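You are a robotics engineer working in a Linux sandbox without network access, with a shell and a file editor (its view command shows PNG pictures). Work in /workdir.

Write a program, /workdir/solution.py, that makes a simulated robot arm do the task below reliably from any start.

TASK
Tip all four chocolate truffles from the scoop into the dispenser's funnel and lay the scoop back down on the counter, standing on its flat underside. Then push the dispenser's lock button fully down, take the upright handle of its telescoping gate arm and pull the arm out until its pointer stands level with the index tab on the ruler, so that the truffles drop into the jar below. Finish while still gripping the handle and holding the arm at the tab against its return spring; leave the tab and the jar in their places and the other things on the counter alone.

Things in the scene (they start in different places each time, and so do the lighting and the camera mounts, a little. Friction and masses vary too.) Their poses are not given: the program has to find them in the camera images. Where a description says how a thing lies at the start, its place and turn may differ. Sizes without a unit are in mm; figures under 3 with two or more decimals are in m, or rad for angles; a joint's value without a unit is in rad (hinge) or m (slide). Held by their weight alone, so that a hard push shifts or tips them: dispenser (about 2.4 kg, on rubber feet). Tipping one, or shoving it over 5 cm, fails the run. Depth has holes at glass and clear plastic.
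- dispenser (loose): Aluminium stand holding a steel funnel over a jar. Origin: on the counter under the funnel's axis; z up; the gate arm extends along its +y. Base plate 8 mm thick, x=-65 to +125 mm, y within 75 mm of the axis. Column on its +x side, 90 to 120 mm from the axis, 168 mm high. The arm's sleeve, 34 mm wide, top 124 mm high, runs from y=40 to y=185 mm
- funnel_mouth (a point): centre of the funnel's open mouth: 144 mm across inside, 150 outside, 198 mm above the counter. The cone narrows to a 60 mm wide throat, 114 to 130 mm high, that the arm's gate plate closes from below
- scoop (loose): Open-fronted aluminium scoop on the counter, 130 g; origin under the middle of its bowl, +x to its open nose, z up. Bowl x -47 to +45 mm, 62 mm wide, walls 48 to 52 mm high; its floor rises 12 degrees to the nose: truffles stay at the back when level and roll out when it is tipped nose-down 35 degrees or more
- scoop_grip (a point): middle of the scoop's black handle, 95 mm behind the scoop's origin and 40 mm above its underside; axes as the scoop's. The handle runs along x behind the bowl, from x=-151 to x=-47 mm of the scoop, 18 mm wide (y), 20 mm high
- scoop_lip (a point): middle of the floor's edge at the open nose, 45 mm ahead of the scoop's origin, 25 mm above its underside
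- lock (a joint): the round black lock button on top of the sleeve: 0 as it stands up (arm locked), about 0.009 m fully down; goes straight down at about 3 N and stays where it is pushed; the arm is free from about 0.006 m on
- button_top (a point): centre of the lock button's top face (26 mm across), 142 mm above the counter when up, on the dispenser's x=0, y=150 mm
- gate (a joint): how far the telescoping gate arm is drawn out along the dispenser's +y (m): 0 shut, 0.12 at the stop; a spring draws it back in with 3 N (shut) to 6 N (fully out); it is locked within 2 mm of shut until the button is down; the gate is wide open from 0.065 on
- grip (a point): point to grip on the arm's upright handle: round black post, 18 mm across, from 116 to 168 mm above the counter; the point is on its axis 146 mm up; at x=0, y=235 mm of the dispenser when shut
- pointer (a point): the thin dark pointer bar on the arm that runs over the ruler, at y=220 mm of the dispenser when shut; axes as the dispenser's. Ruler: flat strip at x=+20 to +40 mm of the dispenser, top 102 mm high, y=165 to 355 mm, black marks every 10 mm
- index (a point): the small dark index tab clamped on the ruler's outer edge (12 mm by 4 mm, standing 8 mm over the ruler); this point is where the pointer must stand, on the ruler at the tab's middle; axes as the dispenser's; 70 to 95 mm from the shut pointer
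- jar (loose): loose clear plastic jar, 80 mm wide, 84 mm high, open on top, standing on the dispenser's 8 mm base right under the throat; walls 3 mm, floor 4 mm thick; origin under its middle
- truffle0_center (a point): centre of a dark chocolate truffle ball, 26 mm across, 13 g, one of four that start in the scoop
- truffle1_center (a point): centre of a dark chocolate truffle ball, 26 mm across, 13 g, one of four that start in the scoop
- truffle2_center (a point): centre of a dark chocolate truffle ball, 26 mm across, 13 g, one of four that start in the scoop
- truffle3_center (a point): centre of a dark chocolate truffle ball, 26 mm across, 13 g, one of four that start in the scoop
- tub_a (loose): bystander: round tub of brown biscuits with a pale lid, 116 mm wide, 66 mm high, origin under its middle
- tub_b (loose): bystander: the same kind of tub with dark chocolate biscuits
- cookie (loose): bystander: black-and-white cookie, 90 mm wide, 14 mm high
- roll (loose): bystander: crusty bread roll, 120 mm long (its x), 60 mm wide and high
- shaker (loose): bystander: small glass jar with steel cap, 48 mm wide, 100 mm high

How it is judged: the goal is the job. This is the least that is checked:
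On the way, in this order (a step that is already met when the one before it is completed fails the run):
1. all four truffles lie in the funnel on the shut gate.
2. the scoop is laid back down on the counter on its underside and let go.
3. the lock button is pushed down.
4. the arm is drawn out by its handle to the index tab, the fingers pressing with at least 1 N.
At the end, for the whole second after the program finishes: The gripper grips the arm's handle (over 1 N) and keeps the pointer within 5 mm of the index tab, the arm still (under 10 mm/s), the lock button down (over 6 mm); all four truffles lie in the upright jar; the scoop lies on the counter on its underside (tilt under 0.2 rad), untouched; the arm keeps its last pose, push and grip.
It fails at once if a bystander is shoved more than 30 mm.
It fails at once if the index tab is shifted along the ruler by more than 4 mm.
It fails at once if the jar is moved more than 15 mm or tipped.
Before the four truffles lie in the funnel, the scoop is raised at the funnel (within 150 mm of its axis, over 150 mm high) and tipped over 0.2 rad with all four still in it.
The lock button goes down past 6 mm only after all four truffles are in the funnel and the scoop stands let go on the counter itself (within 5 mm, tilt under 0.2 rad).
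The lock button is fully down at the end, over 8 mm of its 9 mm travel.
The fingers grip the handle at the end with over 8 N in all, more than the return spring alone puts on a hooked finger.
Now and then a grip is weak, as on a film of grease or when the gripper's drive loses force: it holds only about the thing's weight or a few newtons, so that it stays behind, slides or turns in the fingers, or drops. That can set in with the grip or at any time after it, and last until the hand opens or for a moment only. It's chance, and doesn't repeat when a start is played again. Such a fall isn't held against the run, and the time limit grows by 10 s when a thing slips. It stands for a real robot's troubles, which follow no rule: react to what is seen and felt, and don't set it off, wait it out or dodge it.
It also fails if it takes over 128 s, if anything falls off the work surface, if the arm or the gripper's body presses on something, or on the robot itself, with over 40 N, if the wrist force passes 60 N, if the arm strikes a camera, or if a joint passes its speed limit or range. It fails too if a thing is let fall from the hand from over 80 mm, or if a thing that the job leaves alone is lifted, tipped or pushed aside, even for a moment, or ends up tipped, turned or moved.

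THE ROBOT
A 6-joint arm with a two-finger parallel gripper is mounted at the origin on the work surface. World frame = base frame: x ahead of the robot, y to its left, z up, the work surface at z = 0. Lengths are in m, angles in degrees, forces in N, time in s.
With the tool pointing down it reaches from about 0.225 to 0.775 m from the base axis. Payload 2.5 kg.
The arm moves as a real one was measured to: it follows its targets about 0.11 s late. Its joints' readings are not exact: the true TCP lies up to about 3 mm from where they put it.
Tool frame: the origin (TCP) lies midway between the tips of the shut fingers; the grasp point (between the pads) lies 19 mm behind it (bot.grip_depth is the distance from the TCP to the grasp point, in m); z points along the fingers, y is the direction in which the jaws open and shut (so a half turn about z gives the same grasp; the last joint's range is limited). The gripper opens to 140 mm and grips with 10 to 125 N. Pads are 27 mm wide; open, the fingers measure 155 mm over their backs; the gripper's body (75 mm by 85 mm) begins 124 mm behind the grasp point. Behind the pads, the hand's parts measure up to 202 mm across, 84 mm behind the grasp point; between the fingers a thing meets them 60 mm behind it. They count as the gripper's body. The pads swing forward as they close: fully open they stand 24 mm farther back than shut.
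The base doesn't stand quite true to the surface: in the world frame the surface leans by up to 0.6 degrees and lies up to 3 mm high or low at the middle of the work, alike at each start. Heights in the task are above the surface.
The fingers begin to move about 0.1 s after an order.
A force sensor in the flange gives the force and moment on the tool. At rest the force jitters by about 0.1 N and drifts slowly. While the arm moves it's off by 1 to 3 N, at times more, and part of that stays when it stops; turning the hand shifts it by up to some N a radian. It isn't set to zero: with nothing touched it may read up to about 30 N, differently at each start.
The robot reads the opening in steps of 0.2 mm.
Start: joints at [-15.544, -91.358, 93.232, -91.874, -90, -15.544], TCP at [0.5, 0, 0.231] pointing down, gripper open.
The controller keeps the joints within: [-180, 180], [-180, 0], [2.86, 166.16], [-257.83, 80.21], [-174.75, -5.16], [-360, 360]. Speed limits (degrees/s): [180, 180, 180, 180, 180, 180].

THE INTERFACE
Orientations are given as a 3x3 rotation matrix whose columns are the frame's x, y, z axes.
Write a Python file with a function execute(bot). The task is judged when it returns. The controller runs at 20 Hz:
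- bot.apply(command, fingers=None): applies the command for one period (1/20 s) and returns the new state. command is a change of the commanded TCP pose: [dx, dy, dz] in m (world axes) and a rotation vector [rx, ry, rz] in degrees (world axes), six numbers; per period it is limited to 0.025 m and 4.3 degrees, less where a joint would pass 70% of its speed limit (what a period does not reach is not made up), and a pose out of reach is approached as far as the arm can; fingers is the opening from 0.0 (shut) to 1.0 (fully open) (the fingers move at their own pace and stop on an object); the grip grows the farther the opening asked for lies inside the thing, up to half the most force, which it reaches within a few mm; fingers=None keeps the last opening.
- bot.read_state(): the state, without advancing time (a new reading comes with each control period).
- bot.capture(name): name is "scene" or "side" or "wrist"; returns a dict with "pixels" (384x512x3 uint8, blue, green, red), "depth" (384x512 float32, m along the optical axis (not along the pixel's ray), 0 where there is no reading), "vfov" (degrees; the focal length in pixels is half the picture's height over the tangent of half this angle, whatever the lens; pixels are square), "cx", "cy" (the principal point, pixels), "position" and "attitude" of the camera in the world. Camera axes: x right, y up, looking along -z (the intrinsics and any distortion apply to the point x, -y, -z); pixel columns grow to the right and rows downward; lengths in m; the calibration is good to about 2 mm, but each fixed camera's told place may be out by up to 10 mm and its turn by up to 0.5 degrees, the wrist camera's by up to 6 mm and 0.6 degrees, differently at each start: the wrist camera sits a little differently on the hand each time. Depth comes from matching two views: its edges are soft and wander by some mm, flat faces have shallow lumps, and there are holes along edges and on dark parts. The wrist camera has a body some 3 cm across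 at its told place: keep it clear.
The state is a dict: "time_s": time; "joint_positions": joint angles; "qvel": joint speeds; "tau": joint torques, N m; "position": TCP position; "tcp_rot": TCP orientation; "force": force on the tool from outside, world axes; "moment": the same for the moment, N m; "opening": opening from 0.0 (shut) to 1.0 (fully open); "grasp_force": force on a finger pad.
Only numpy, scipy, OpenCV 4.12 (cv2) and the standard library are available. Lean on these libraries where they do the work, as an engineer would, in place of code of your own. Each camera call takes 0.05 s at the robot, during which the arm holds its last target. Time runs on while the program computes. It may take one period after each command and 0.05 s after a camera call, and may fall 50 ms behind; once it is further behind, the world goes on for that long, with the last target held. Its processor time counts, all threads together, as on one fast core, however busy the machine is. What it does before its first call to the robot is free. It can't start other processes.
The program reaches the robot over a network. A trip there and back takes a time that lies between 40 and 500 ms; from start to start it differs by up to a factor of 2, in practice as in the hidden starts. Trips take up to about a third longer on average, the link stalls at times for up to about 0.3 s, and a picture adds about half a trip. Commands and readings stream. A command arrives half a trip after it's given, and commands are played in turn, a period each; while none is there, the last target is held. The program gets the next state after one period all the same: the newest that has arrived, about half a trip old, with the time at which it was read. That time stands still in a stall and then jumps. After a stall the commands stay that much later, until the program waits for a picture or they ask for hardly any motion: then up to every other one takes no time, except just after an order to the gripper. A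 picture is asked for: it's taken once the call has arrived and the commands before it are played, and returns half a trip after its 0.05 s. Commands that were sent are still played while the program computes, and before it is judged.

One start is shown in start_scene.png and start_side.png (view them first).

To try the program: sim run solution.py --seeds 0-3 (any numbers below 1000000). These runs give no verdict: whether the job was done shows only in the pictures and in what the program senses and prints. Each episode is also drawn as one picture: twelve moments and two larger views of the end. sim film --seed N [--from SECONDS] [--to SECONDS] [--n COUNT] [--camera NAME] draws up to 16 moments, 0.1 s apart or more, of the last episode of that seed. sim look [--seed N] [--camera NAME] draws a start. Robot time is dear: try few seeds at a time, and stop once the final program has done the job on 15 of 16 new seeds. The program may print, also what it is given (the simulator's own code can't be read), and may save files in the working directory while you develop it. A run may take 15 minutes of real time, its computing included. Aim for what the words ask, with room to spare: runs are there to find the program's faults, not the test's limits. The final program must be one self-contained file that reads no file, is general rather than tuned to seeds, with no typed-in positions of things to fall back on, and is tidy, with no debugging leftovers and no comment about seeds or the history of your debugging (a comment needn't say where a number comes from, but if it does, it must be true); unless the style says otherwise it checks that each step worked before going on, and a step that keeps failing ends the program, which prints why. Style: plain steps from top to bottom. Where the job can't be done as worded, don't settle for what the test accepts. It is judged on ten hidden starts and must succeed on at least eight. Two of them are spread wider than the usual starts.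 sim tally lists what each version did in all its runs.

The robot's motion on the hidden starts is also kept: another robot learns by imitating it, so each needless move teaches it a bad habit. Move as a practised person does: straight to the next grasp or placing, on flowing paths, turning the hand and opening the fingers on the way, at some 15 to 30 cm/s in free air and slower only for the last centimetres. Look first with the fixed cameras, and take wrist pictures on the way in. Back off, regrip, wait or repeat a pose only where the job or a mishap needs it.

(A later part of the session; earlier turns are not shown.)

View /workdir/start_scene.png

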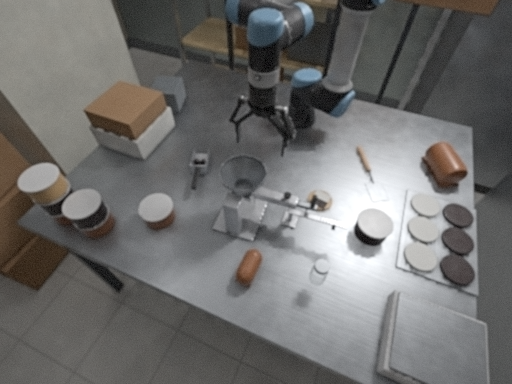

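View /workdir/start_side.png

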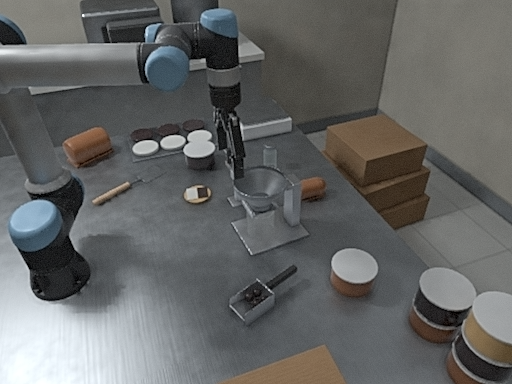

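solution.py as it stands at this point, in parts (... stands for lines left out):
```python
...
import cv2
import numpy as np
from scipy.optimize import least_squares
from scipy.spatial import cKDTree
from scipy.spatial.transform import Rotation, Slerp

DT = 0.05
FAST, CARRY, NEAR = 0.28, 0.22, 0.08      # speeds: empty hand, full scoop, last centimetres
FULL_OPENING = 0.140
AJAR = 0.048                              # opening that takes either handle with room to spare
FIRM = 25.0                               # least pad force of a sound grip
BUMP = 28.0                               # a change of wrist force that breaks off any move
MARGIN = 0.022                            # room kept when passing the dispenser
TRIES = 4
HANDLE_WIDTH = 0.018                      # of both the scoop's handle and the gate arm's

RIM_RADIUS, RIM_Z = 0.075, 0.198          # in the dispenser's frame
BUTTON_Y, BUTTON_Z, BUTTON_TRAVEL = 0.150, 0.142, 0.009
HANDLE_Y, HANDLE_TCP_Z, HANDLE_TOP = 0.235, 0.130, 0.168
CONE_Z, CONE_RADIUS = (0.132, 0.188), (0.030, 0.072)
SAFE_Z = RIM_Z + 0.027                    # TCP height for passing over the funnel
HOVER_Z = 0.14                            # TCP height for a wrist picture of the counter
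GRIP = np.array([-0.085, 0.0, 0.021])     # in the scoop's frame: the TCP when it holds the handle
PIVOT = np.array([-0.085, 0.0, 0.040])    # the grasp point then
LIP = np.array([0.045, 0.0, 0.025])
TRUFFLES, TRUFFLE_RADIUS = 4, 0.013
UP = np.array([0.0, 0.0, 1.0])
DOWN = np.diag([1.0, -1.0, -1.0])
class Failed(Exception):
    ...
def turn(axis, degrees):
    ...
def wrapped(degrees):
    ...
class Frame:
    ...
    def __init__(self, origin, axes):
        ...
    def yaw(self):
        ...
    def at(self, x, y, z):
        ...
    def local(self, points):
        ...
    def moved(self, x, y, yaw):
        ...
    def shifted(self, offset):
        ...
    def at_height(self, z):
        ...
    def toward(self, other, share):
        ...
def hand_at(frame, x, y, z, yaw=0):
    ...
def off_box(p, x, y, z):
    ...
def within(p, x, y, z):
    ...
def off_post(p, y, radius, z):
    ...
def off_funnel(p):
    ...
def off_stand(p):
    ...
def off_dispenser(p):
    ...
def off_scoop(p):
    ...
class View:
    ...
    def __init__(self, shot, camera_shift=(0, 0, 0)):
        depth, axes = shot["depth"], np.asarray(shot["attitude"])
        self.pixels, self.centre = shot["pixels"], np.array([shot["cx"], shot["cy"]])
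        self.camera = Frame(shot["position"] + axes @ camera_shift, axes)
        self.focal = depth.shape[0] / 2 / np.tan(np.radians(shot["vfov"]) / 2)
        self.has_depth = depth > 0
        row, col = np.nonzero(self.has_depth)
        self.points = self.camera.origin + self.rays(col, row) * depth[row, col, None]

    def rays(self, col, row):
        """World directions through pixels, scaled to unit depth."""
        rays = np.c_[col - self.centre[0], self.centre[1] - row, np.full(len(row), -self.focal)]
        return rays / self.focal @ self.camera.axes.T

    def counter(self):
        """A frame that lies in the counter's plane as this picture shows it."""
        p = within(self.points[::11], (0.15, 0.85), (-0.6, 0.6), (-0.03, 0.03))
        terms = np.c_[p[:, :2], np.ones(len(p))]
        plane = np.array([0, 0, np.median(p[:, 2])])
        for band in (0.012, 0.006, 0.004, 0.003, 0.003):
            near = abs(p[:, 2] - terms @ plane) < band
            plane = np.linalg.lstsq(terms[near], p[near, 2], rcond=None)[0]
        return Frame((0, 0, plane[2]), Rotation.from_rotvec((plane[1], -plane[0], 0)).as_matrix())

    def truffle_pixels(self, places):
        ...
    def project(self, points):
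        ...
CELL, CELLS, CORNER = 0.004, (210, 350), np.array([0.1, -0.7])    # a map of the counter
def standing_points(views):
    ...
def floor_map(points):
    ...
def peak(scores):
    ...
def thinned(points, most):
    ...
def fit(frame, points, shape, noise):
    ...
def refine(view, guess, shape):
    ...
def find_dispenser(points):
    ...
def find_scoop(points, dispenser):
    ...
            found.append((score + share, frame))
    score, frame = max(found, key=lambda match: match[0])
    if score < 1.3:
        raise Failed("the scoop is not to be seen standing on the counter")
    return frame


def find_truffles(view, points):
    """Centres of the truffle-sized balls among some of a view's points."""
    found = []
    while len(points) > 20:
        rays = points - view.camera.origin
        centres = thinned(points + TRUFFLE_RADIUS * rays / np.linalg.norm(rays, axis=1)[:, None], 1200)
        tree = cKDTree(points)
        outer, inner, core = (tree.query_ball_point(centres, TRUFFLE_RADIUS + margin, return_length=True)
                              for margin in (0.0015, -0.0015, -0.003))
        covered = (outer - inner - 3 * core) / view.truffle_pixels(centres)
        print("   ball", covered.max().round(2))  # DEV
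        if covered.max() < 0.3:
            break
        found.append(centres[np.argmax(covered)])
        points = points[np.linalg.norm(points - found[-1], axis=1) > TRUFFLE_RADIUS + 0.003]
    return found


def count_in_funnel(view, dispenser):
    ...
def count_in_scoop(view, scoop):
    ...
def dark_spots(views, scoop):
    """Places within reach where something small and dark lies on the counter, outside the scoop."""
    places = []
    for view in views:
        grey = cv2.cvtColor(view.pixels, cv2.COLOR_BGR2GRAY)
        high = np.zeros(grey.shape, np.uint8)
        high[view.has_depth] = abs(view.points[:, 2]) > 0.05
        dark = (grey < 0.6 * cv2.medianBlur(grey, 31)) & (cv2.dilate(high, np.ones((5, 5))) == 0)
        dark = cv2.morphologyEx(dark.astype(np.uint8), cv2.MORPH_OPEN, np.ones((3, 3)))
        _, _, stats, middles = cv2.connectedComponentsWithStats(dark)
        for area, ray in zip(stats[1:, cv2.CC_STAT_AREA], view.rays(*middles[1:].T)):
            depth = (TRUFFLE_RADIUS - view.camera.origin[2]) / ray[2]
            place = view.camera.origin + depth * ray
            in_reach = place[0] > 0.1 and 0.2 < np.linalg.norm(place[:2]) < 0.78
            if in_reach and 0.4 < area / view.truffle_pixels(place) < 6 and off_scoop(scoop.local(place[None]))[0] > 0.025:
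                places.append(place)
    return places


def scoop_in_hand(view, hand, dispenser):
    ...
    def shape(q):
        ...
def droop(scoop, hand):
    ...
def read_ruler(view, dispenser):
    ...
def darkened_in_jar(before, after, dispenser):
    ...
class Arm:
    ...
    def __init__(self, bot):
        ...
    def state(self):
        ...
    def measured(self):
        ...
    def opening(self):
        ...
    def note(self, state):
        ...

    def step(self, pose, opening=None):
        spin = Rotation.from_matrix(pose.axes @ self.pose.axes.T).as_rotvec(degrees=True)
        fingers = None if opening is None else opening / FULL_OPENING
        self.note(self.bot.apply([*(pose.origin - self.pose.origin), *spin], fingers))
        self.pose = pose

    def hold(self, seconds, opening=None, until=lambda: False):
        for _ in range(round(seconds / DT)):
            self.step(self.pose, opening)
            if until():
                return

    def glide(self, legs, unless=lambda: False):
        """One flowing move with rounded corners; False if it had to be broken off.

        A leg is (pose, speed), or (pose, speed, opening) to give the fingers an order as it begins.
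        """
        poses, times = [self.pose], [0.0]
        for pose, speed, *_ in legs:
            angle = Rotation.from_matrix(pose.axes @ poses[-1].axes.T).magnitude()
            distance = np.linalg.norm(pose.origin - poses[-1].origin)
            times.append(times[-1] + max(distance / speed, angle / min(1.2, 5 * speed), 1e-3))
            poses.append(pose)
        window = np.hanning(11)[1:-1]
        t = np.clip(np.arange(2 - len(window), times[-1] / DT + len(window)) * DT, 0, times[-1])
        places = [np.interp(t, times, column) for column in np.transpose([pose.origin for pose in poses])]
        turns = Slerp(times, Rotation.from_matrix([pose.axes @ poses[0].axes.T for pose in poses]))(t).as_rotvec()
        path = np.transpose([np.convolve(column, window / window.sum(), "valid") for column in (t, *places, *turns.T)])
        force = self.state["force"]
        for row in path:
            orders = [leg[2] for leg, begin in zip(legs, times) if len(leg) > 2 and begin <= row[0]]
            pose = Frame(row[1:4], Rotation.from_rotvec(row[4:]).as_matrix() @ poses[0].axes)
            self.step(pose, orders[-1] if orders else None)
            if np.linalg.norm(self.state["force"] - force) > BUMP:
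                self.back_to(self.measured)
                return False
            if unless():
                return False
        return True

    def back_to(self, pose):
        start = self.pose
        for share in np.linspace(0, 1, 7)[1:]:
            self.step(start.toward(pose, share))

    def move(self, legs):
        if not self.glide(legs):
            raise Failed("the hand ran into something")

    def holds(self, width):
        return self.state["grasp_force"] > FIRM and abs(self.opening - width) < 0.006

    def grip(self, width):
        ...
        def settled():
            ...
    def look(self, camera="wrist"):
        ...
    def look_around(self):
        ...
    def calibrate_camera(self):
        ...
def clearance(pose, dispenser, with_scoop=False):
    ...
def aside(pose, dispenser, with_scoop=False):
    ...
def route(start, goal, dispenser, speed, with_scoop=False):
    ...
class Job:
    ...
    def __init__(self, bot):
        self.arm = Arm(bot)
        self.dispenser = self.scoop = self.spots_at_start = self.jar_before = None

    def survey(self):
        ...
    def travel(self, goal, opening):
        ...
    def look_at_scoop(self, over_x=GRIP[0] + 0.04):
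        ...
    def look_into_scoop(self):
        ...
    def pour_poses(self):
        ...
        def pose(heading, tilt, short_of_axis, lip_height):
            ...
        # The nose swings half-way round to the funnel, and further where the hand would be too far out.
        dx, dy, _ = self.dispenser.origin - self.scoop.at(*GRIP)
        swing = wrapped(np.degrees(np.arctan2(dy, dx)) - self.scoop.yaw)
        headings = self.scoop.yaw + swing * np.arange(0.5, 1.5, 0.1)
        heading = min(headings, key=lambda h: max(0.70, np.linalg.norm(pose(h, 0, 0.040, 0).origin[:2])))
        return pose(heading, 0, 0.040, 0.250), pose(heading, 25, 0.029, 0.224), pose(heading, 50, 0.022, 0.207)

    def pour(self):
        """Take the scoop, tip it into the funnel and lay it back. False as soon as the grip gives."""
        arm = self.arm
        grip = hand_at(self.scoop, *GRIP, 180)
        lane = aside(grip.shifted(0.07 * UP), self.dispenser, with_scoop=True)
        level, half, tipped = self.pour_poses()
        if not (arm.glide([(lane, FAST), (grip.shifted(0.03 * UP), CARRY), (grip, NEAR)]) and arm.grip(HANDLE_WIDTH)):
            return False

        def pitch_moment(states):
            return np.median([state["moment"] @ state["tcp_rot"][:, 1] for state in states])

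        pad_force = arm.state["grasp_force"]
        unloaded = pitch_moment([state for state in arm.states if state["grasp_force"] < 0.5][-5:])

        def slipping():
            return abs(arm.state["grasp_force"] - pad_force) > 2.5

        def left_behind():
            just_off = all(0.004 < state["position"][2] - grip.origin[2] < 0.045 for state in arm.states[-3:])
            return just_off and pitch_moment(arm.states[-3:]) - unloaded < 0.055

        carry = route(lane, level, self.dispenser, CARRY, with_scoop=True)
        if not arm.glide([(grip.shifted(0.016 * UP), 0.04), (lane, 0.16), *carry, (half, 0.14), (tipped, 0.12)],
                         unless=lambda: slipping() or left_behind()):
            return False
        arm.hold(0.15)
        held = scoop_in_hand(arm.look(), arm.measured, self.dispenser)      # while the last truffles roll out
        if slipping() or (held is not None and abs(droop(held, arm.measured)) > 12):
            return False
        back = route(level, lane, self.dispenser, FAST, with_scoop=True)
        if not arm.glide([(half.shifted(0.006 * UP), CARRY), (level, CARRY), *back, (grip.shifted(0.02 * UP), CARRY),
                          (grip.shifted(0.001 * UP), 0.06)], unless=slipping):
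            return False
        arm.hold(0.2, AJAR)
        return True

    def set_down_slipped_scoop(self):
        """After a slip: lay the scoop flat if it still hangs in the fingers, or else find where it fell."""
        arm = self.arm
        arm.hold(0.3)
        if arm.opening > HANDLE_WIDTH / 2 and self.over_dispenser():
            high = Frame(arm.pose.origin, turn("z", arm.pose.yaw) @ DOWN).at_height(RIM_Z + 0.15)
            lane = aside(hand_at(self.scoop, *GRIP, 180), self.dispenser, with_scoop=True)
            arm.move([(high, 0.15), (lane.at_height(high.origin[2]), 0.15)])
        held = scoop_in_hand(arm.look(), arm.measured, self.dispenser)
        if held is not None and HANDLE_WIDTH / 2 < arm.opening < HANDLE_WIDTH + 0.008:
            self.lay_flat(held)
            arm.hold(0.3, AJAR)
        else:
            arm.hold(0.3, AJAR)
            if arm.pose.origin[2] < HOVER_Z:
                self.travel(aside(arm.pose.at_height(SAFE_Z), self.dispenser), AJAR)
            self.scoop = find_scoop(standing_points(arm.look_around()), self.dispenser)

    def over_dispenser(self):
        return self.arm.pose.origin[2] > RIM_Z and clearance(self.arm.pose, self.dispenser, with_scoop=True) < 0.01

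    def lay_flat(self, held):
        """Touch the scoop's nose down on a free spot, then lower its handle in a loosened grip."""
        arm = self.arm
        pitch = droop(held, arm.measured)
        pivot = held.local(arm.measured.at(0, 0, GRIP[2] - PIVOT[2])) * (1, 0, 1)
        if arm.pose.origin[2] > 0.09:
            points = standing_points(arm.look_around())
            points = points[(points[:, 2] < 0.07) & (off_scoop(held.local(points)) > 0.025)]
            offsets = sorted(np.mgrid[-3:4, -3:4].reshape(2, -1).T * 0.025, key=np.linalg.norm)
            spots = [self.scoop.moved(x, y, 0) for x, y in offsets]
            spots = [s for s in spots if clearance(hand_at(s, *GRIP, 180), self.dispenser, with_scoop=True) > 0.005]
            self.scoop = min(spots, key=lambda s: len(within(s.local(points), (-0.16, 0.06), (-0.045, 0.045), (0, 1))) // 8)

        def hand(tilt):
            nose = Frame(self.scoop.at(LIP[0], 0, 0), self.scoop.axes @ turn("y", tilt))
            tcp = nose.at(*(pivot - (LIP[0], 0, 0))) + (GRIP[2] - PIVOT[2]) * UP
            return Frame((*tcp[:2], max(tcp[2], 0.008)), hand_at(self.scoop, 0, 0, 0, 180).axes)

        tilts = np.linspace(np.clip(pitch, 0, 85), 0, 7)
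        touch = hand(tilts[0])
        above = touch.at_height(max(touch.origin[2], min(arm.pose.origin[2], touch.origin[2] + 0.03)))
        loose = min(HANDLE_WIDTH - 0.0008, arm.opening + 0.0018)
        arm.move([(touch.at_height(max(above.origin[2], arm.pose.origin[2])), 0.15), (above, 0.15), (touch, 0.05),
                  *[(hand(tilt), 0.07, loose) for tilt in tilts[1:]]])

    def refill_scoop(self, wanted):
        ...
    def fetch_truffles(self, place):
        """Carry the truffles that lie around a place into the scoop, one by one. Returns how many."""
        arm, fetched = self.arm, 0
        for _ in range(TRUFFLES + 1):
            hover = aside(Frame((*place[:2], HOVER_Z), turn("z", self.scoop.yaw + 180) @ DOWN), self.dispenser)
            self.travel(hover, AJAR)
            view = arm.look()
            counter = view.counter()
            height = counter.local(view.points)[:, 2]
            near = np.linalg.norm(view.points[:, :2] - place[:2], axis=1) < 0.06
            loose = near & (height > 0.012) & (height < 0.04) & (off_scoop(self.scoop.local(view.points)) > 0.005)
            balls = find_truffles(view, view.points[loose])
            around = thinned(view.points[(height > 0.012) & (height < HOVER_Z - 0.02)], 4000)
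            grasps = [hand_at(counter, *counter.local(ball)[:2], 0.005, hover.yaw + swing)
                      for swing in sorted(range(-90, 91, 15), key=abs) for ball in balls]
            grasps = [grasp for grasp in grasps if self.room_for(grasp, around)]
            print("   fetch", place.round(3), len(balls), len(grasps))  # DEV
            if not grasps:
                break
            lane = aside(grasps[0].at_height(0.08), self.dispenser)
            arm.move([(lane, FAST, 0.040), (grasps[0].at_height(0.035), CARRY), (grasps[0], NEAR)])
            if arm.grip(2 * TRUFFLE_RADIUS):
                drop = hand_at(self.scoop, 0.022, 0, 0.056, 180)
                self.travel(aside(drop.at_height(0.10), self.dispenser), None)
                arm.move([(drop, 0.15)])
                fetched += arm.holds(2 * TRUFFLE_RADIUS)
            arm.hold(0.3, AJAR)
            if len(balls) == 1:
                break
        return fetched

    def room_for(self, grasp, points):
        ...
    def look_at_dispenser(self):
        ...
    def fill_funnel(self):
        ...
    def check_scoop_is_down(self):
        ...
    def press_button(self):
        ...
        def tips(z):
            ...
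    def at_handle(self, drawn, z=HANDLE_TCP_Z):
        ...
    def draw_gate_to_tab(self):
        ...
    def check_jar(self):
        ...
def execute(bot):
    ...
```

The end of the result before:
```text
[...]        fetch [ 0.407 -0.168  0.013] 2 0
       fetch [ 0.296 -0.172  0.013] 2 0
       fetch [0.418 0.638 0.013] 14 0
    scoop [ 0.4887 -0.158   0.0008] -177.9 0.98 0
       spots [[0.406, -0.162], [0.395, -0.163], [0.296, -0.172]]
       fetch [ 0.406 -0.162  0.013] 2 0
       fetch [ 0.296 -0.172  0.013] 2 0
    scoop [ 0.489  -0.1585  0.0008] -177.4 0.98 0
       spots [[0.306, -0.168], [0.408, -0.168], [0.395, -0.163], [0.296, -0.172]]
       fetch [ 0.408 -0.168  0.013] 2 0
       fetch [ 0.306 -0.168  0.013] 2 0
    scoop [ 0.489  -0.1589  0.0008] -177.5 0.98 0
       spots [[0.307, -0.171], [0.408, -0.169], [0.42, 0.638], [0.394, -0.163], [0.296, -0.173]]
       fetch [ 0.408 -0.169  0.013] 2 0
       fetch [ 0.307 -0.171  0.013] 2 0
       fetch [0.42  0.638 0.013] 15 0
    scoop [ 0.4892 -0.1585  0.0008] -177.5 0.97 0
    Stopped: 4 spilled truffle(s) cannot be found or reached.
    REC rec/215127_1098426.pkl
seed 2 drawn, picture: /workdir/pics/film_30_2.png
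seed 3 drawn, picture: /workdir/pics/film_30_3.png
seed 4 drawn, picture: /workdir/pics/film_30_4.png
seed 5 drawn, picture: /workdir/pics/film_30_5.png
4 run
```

```bash
cd /workdir; python3 - <<'E'
import pickle,cv2,numpy as np
rows=[]
for f in ['215082_1108219','215083_1105874','215135_1108740']:
    log,shots=pickle.load(open(f'rec/{f}.pkl','rb'))
    sel={'215082_1108219':[4,6,7],'215083_1105874':[5,6,7],'215135_1108740':[4,9,10]}[f]
    print([(i,s[0],round(s[2]['opening']*140,1),round(s[2]['grasp_force'],1),s[2]['position'].round(3).tolist()) for i,s in enumerate(shots[:12])][3:])
    rows.append(np.hstack([shots[i][1]['pixels'] for i in sel]))
cv2.imwrite('m.png',np.vstack(rows))
E
```

View /workdir/m.png

```text
[(3, 'wrist', 48.0, 0.0, [0.568, -0.217, 0.14]), (4, 'wrist', 18.3, 0.0, [0.603, -0.213, 0.193]), (5, 'scene', 18.3, 0.0, [0.603, -0.213, 0.193]), (6, 'side', 18.3, 0.0, [0.603, -0.213, 0.193]), (7, 'wrist', 48.0, 0.0, [0.541, -0.282, 0.141])]
[(3, 'wrist', 48.0, 0.0, [0.532, -0.175, 0.14]), (4, 'wrist', 15.6, 63.1, [0.584, -0.046, 0.306]), (5, 'wrist', 0.0, 0.0, [0.579, -0.17, 0.104]), (6, 'scene', 48.0, 0.0, [0.579, -0.17, 0.225]), (7, 'side', 48.0, 0.0, [0.579, -0.17, 0.225])]
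[(3, 'wrist', 48.0, 0.0, [0.518, -0.322, 0.14]), (4, 'wrist', 14.4, 63.1, [0.558, -0.304, 0.231]), (5, 'scene', 14.4, 63.1, [0.558, -0.304, 0.231]), (6, 'side', 14.4, 63.1, [0.558, -0.304, 0.231]), (7, 'wrist', 48.0, 0.0, [0.464, -0.329, 0.139]), (8, 'scene', 48.0, 0.0, [0.464, -0.329, 0.138]), (9, 'side', 48.0, 0.0, [0.464, -0.329, 0.138]), (10, 'wrist', 48.0, 0.0, [0.146, -0.328, 0.14]), (11, 'wrist', 48.0, 0.0, [0.105, -0.293, 0.14])]
```

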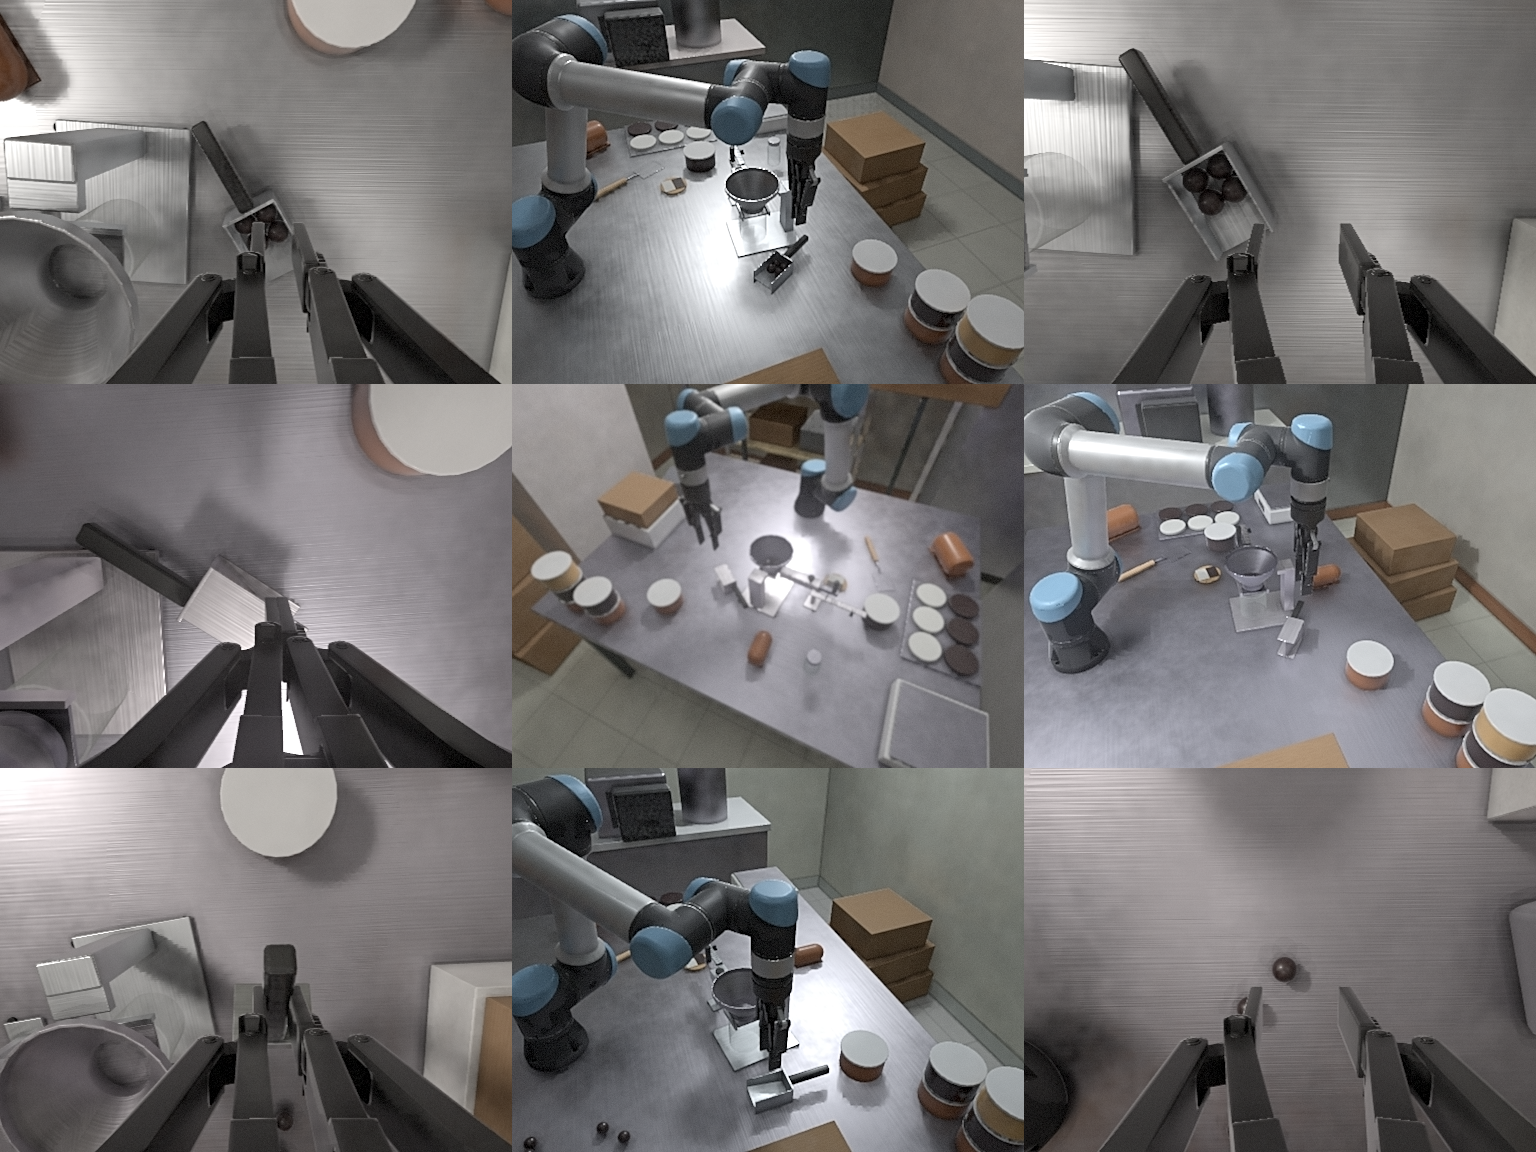

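```bash
cd /workdir; python3 - <<'E'
s=open('solution.py').read()
def rep(a,b,n=1):
    global s
    assert s.count(a)>=1,a
    s=s.replace(a,b)
a=s.index('    def hold(self');b=s.index('    def back_to')
s=s[:a]+'''    def hold(self, seconds, opening=None, until=lambda: False):
        for _ in range(round(seconds / DT)):
            if until():
                return
            self.step(self.pose, opening)

    def plan(self, legs):
        """One flowing path with rounded corners, as a (pose, order to the fingers) for each period.

        A leg is (pose, speed), or (pose, speed, opening) to give the fingers an order as it begins.
        """
        poses, times = [self.pose], [0.0]
        for pose, speed, *_ in legs:
            angle = Rotation.from_matrix(pose.axes @ poses[-1].axes.T).magnitude()
            distance = np.linalg.norm(pose.origin - poses[-1].origin)
            times.append(times[-1] + max(distance / speed, angle / min(1.2, 5 * speed), 1e-3))
            poses.append(pose)
        window = np.hanning(11)[1:-1]
        t = np.clip(np.arange(2 - len(window), times[-1] / DT + len(window)) * DT, 0, times[-1])
        places = [np.interp(t, times, column) for column in np.transpose([pose.origin for pose in poses])]
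        turns = Slerp(times, Rotation.from_matrix([pose.axes @ poses[0].axes.T for pose in poses]))(t).as_rotvec()
        rows = np.transpose([np.convolve(column, window / window.sum(), "valid") for column in (t, *places, *turns.T)])
        path = []
        for row in rows:
            orders = [None] + [leg[2] for leg, begin in zip(legs, times) if len(leg) > 2 and begin <= row[0]]
            path.append((Frame(row[1:4], Rotation.from_rotvec(row[4:]).as_matrix() @ poses[0].axes), orders[-1]))
        return path

    def follow(self, path, unless=lambda: False):
        """Play a path. False if it was broken off, by a bump or by the given test."""
        force = self.state["force"]
        for pose, opening in path:
            self.step(pose, opening)
            if np.linalg.norm(self.state["force"] - force) > BUMP:
                self.back_to(self.measured)
                return False
            if unless():
                return False
        return True

'''+s[b:]
rep("if not self.glide(legs):","if not self.follow(self.plan(legs)):")
a=s.index('    def pour(self)');b=s.index('    def set_down_slipped_scoop')
s=s[:a]+'''    def slipping(self):
        """The pads' force stays steady for as long as the scoop does not move between them."""
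        return abs(self.arm.state["grasp_force"] - self.pad_force) > 2.5

    def lift_scoop(self, grip, onward):
        """Grip the handle and start along the legs. Gives the rest of the path once the weight is felt.

        If the scoop stays behind, it is lowered and gripped again before it leans enough to spill.
        """
        arm = self.arm

        def moment(state):
            return state["moment"] @ state["tcp_rot"][:, 1]

        def weight_felt():
            return all(state["position"][2] > grip.origin[2] + 0.002 and moment(state) > unloaded + 0.06
                       for state in arm.states[-2:])

        for _ in range(TRIES):
            if not arm.grip(HANDLE_WIDTH):
                return None
            self.pad_force = arm.state["grasp_force"]
            unloaded = np.median([moment(state) for state in arm.states if state["grasp_force"] < 0.5][-5:])
            path = arm.plan([(grip.shifted(0.016 * UP), 0.03), *onward])
            off = next(i for i, (pose, _) in enumerate(path) if pose.origin[2] > grip.origin[2] + 0.022)
            if arm.follow(path[:off], unless=self.slipping):
                arm.hold(0.7, until=lambda: weight_felt() or self.slipping())
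                if weight_felt() and not self.slipping():
                    return path[off:]
            print("The scoop did not come along with the hand; gripping it again.")
            arm.move([(grip, NEAR, LOOSE)])
        return None

    def pour(self):
        """Take the scoop, tip it into the funnel and lay it back. False as soon as the grip gives."""
        arm = self.arm
        grip = hand_at(self.scoop, *GRIP, 180)
        lane = aside(grip.shifted(0.07 * UP), self.dispenser, with_scoop=True)
        level, half, tipped = self.pour_poses()
        there = [(lane, 0.18), *route(lane, level, self.dispenser, CARRY, with_scoop=True), (half, 0.14), (tipped, 0.12)]
        back = [(half.shifted(0.006 * UP), CARRY), (level, CARRY), *route(level, lane, self.dispenser, FAST, with_scoop=True),
                (grip.shifted(0.02 * UP), CARRY), (grip.shifted(0.001 * UP), 0.06)]

        arm.move([(lane, FAST), (grip.shifted(0.03 * UP), CARRY), (grip, NEAR)])
        path = self.lift_scoop(grip, there)
        if path is None or not arm.follow(path, unless=self.slipping):
            return False
        arm.hold(0.15)
        held = scoop_in_hand(arm.look(), arm.measured, self.dispenser)      # while the last truffles roll out
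        if self.slipping() or (held is not None and abs(droop(held, arm.measured)) > 12):
            return False
        if not arm.follow(arm.plan(back), unless=self.slipping):
            return False
        arm.hold(0.2, AJAR)
        return True

'''+s[b:]
a=s.index('    def set_down_slipped_scoop');b=s.index('    def over_dispenser')
s=s[:a]+'''    def set_down_slipped_scoop(self):
        """After a slip: lay the scoop flat if it still hangs in the fingers, then find where it is."""
        arm = self.arm

        def in_fingers():
            return arm.opening > HANDLE_WIDTH / 2 and arm.state["grasp_force"] > 0.3

        view = arm.look()
        if in_fingers() and self.over_dispenser():
            high = Frame(arm.pose.origin, turn("z", arm.pose.yaw) @ DOWN).at_height(RIM_Z + 0.15)
            lane = aside(hand_at(self.scoop, *GRIP, 180), self.dispenser, with_scoop=True)
            arm.move([(high, 0.15), (lane.at_height(high.origin[2]), 0.15)])
            view = arm.look()
        held = scoop_in_hand(view, arm.measured, self.dispenser) if in_fingers() else None
        if held is not None:
            self.lay_flat(held)
        arm.hold(0.3, AJAR)
        upright = Frame(arm.pose.origin, turn("z", arm.pose.yaw) @ DOWN)
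        self.travel(aside(upright.at_height(max(HOVER_Z, arm.pose.origin[2])), self.dispenser), AJAR)
        self.scoop = find_scoop(standing_points(arm.look_around()), self.dispenser)

'''+s[b:]
rep("loose = min(HANDLE_WIDTH - 0.0008, arm.opening + 0.0018)","loose = min(LOOSE, arm.opening + 0.0018)")
rep('''FIRM = 25.0 ''','''LOOSE = 0.0172                            # opening that holds the scoop's handle but lets it pivot
FIRM = 25.0 ''')
rep("self.jar_before = None","self.jar_before = self.pad_force = None")
rep("def find_truffles(view, points):\n    \"\"\"Centres of the truffle-sized balls among some of a view's points.\"\"\"","def find_truffles(view, points, least_seen=0.3):\n    \"\"\"Centres of the truffle-sized balls, each seen by at least that share, among some of a view's points.\"\"\"")
rep("covered.max() < 0.3","covered.max() < least_seen")
rep("find_truffles(view, view.points[loose])","find_truffles(view, view.points[loose], least_seen=0.55)")
rep("(height > 0.012) & (height < HOVER_Z - 0.02)], 4000)","view.solid() & (height > 0.012) & (height < HOVER_Z - 0.02)], 4000)")
rep("        self.has_depth = depth > 0\n","        self.depth, self.has_depth = depth, depth > 0\n")
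rep("    def counter(self):",'''    def solid(self):
        """Which points lie on surfaces, and not in the fringes that soft depth edges leave in the air."""
        return cv2.morphologyEx(self.depth, cv2.MORPH_GRADIENT, np.ones((3, 3)))[self.has_depth] < 0.008

    def counter(self):''')
rep("(0.15, 0.85), (-0.6, 0.6)","(-0.05, 0.85), (-0.6, 0.6)")
rep("place[0] > 0.1 and","place[0] > 0 and")
open('solution.py','w').write(s)
E
rm rec/*; mkinj(){ cat solution.py rec.txt inj.txt | sed "s/__CASES__/$1/" > dev.py; }
mkinj "{1108219:('up',0.12,999,18.3,0),1108740:('up',0.15,3,18.2,0),1105874:('tilt',0.8,2,18.1,0),1098426:('grip',0,999,17.9,1)}"
sim run dev.py --seeds 2-5 | grep -v "ball"
```

```text
seed 2: ran (32.36 s, 1.07 s of it while the program computed)
  peaks (forces smoothed over 0.04 s; joint_speed as a share of its limit): {'wrist_N': 11.46, 'joint_speed': 0.5}
  printed:
    survey [ 0.5495 -0.0322  0.    ] -1.8 [ 0.5463 -0.0422  0.0025] 0.99 [ 0.5206 -0.198   0.    ] -178.8
    CASE ('up', 0.12, 999, 18.3, 0)
    scoop [ 0.5155 -0.2065  0.0008] -179.4 0.96 4
    INJECT 6.3667
    The grip on the scoop gave; setting it down.
       at 6.7167 [ 0.603 -0.213  0.12 ] [62.9, 62.9, 62.9, 62.9, 62.9, 20.2]
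    scoop [ 0.5445 -0.2122  0.0008] -150.7 0.99 4
       in hand 604 631 (np.float64(3.7), array([-0.0841,  0.    ,  0.034 ]))
    disp [ 0.5462 -0.0422  0.0031] -3.2 0.93
    scoop again 0.8990291262135922
    pressed 0.1303 [0.0002 0.1502 0.1318] 7.0
       ruler 290 71 0.2963 0.2979 0.2209 0.1029 button 0.1334
       short 0.077 0.0153 60.8
       ruler 253 86 0.2989 0.2982 0.2974 0.1035 button 0.1291
       short 0.0008 0.0153 61.6
    jar 4.46 61.58354367531501
    Done: the truffles are in the jar and the gate arm is held at the tab.
    REC rec/215313_1108219.pkl
seed 3: ran (31.62 s, 1.02 s of it while the program computed)
  peaks (forces smoothed over 0.04 s; joint_speed as a share of its limit): {'wrist_N': 12.36, 'joint_speed': 0.51}
  printed:
    numpy/_core/fromnumeric.py:3860: RuntimeWarning: Mean of empty slice.
      return _methods._mean(a, axis=axis, dtype=dtype,
    numpy/_core/_methods.py:144: RuntimeWarning: invalid value encountered in scalar divide
      ret = ret.dtype.type(ret / rcount)
    survey [ 0.4683 -0.1502  0.    ] 7.4 [ 4.643e-01 -1.503e-01  1.000e-04] 0.95 [ 0.4662 -0.3032  0.    ] -179.6
    CASE ('up', 0.15, 3, 18.2, 0)
    scoop [ 4.640e-01 -3.034e-01 -4.000e-04] -179.4 0.97 2
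    INJECT 7.0917
    The grip on the scoop gave; setting it down.
       at 7.4917 [ 0.553 -0.31   0.155] [63.3, 63.3, 63.3, 63.3, 63.3, 3.5]
    scoop [ 0.4975 -0.3174 -0.0006] 161.2 0.99 4
       in hand 574 604 (np.float64(2.8), array([-0.0844, -0.    ,  0.0356]))
    disp [ 4.637e-01 -1.498e-01  1.000e-04] 7.98 0.93
    scoop again 0.9131614654002713
    pressed 0.131 [0.0002 0.15   0.1325] 7.2
       ruler 283 126 0.3067 0.3079 0.2217 0.1022 button 0.1326
       short 0.0862 0.0153 60.8
       ruler 264 128 0.31 0.3094 0.3074 0.1021 button nan
       short 0.002 0.0153 60.8
    jar 6.12 60.81614408874884
    Done: the truffles are in the jar and the gate arm is held at the tab.
    REC rec/215312_1108740.pkl
seed 4: ran (31.79 s, 1.16 s of it while the program computed)
  peaks (forces smoothed over 0.04 s; joint_speed as a share of its limit): {'wrist_N': 11.84, 'joint_speed': 0.42}
  printed:
    numpy/_core/fromnumeric.py:3860: RuntimeWarning: Mean of empty slice.
      return _methods._mean(a, axis=axis, dtype=dtype,
    numpy/_core/_methods.py:144: RuntimeWarning: invalid value encountered in scalar divide
      ret = ret.dtype.type(ret / rcount)
    survey [0.4912 0.0119 0.    ] -4.1 [0.4944 0.0146 0.0019] 0.98 [ 0.4877 -0.1733  0.    ] 178.3
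    CASE ('tilt', 0.8, 2, 18.1, 0)
    scoop [ 4.926e-01 -1.699e-01  3.000e-04] 177.9 0.96 4
    INJECT 8.8083
       in hand 552 614 (np.float64(-3.3), array([-0.0982,  0.    ,  0.0456]))
    The grip on the scoop gave; setting it down.
       at 9.625 [ 0.584 -0.046  0.306] [63.0, 63.1, 63.1, 63.1, 63.1, 23.6]
       in hand 581 630 (np.float64(5.2), array([-0.099 , -0.    ,  0.0487]))
    disp [0.4964 0.0154 0.0018] -3.17 0.92
    scoop again 0.9009345794392524
    pressed 0.1307 [0.0002 0.1502 0.1324] 7.0
       ruler 285 107 0.3094 0.3107 0.2219 0.1016 button 0.132
       short 0.0887 0.0153 60.8
       ruler 253 111 0.3136 0.3133 0.3101 0.1016 button nan
       short 0.0032 0.0153 61.1
       ruler 261 109 0.3137 0.3126 0.3132 0.1017 button nan
       short -0.0005 0.0153 61.1
    jar 1.88 61.1323384847492
    Done: the truffles are in the jar and the gate arm is held at the tab.
    REC rec/215318_1105874.pkl
seed 5: ran (84.1 s, 2.16 s of it while the program computed)
  peaks (forces smoothed over 0.04 s; joint_speed as a share of its limit): {'wrist_N': 6.73, 'joint_speed': 0.44}
  printed:
    survey [0.4929 0.0086 0.    ] 0.4 [0.4929 0.0116 0.0014] 0.98 [ 0.4875 -0.1597  0.    ] -176.3
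    CASE ('grip', 0, 999, 17.9, 1)
    scoop [ 4.897e-01 -1.607e-01  1.000e-04] -176.0 0.97 4
    INJECT 4.3833
       in hand 593 666 (np.float64(40.1), array([-0.1015,  0.    ,  0.0518]))
    The grip on the scoop gave; setting it down.
       at 9.9083 [ 0.587 -0.043  0.305] [61.0, 61.0, 61.0, 61.0, 61.0, 1.3]
       in hand 560 608 (np.float64(72.6), array([-0.0681,  0.    ,  0.0551]))
    disp [0.4932 0.0118 0.0018] 1.0 0.93
    scoop [ 5.045e-01 -1.602e-01  1.000e-04] -176.1 0.97 0
       spots [[0.293, -0.17], [0.418, -0.165], [0.398, -0.184], [0.281, -0.172]]
       fetch [ 0.418 -0.165  0.013] 2 15
       fetch [ 0.418 -0.165  0.013] 2 13
       fetch [ 0.418 -0.165  0.013] 1 13
       fetch [ 0.293 -0.17   0.013] 2 11
       fetch [ 0.293 -0.17   0.013] 1 13
    scoop [ 5.043e-01 -1.601e-01  1.000e-04] -176.4 0.93 3
       spots [[0.287, -0.18]]
       fetch [ 0.287 -0.18   0.013] 1 13
    scoop [ 5.042e-01 -1.599e-01  1.000e-04] -176.3 0.95 3
       spots [[0.291, -0.153]]
       fetch [ 0.291 -0.153  0.013] 1 13
    scoop [ 5.040e-01 -1.595e-01  2.000e-04] -176.7 0.91 3
       spots [[0.422, 0.638], [0.318, -0.127]]
       fetch [ 0.318 -0.127  0.013] 1 13
    scoop [ 5.044e-01 -1.601e-01  1.000e-04] -176.5 0.91 3
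    Stopped: 1 spilled truffle(s) cannot be found or reached.
    REC rec/215407_1098426.pkl
seed 2 drawn, picture: /workdir/pics/film_34_2.png
seed 3 drawn, picture: /workdir/pics/film_34_3.png
seed 4 drawn, picture: /workdir/pics/film_34_4.png
seed 5 drawn, picture: /workdir/pics/film_34_5.png
4 run
```

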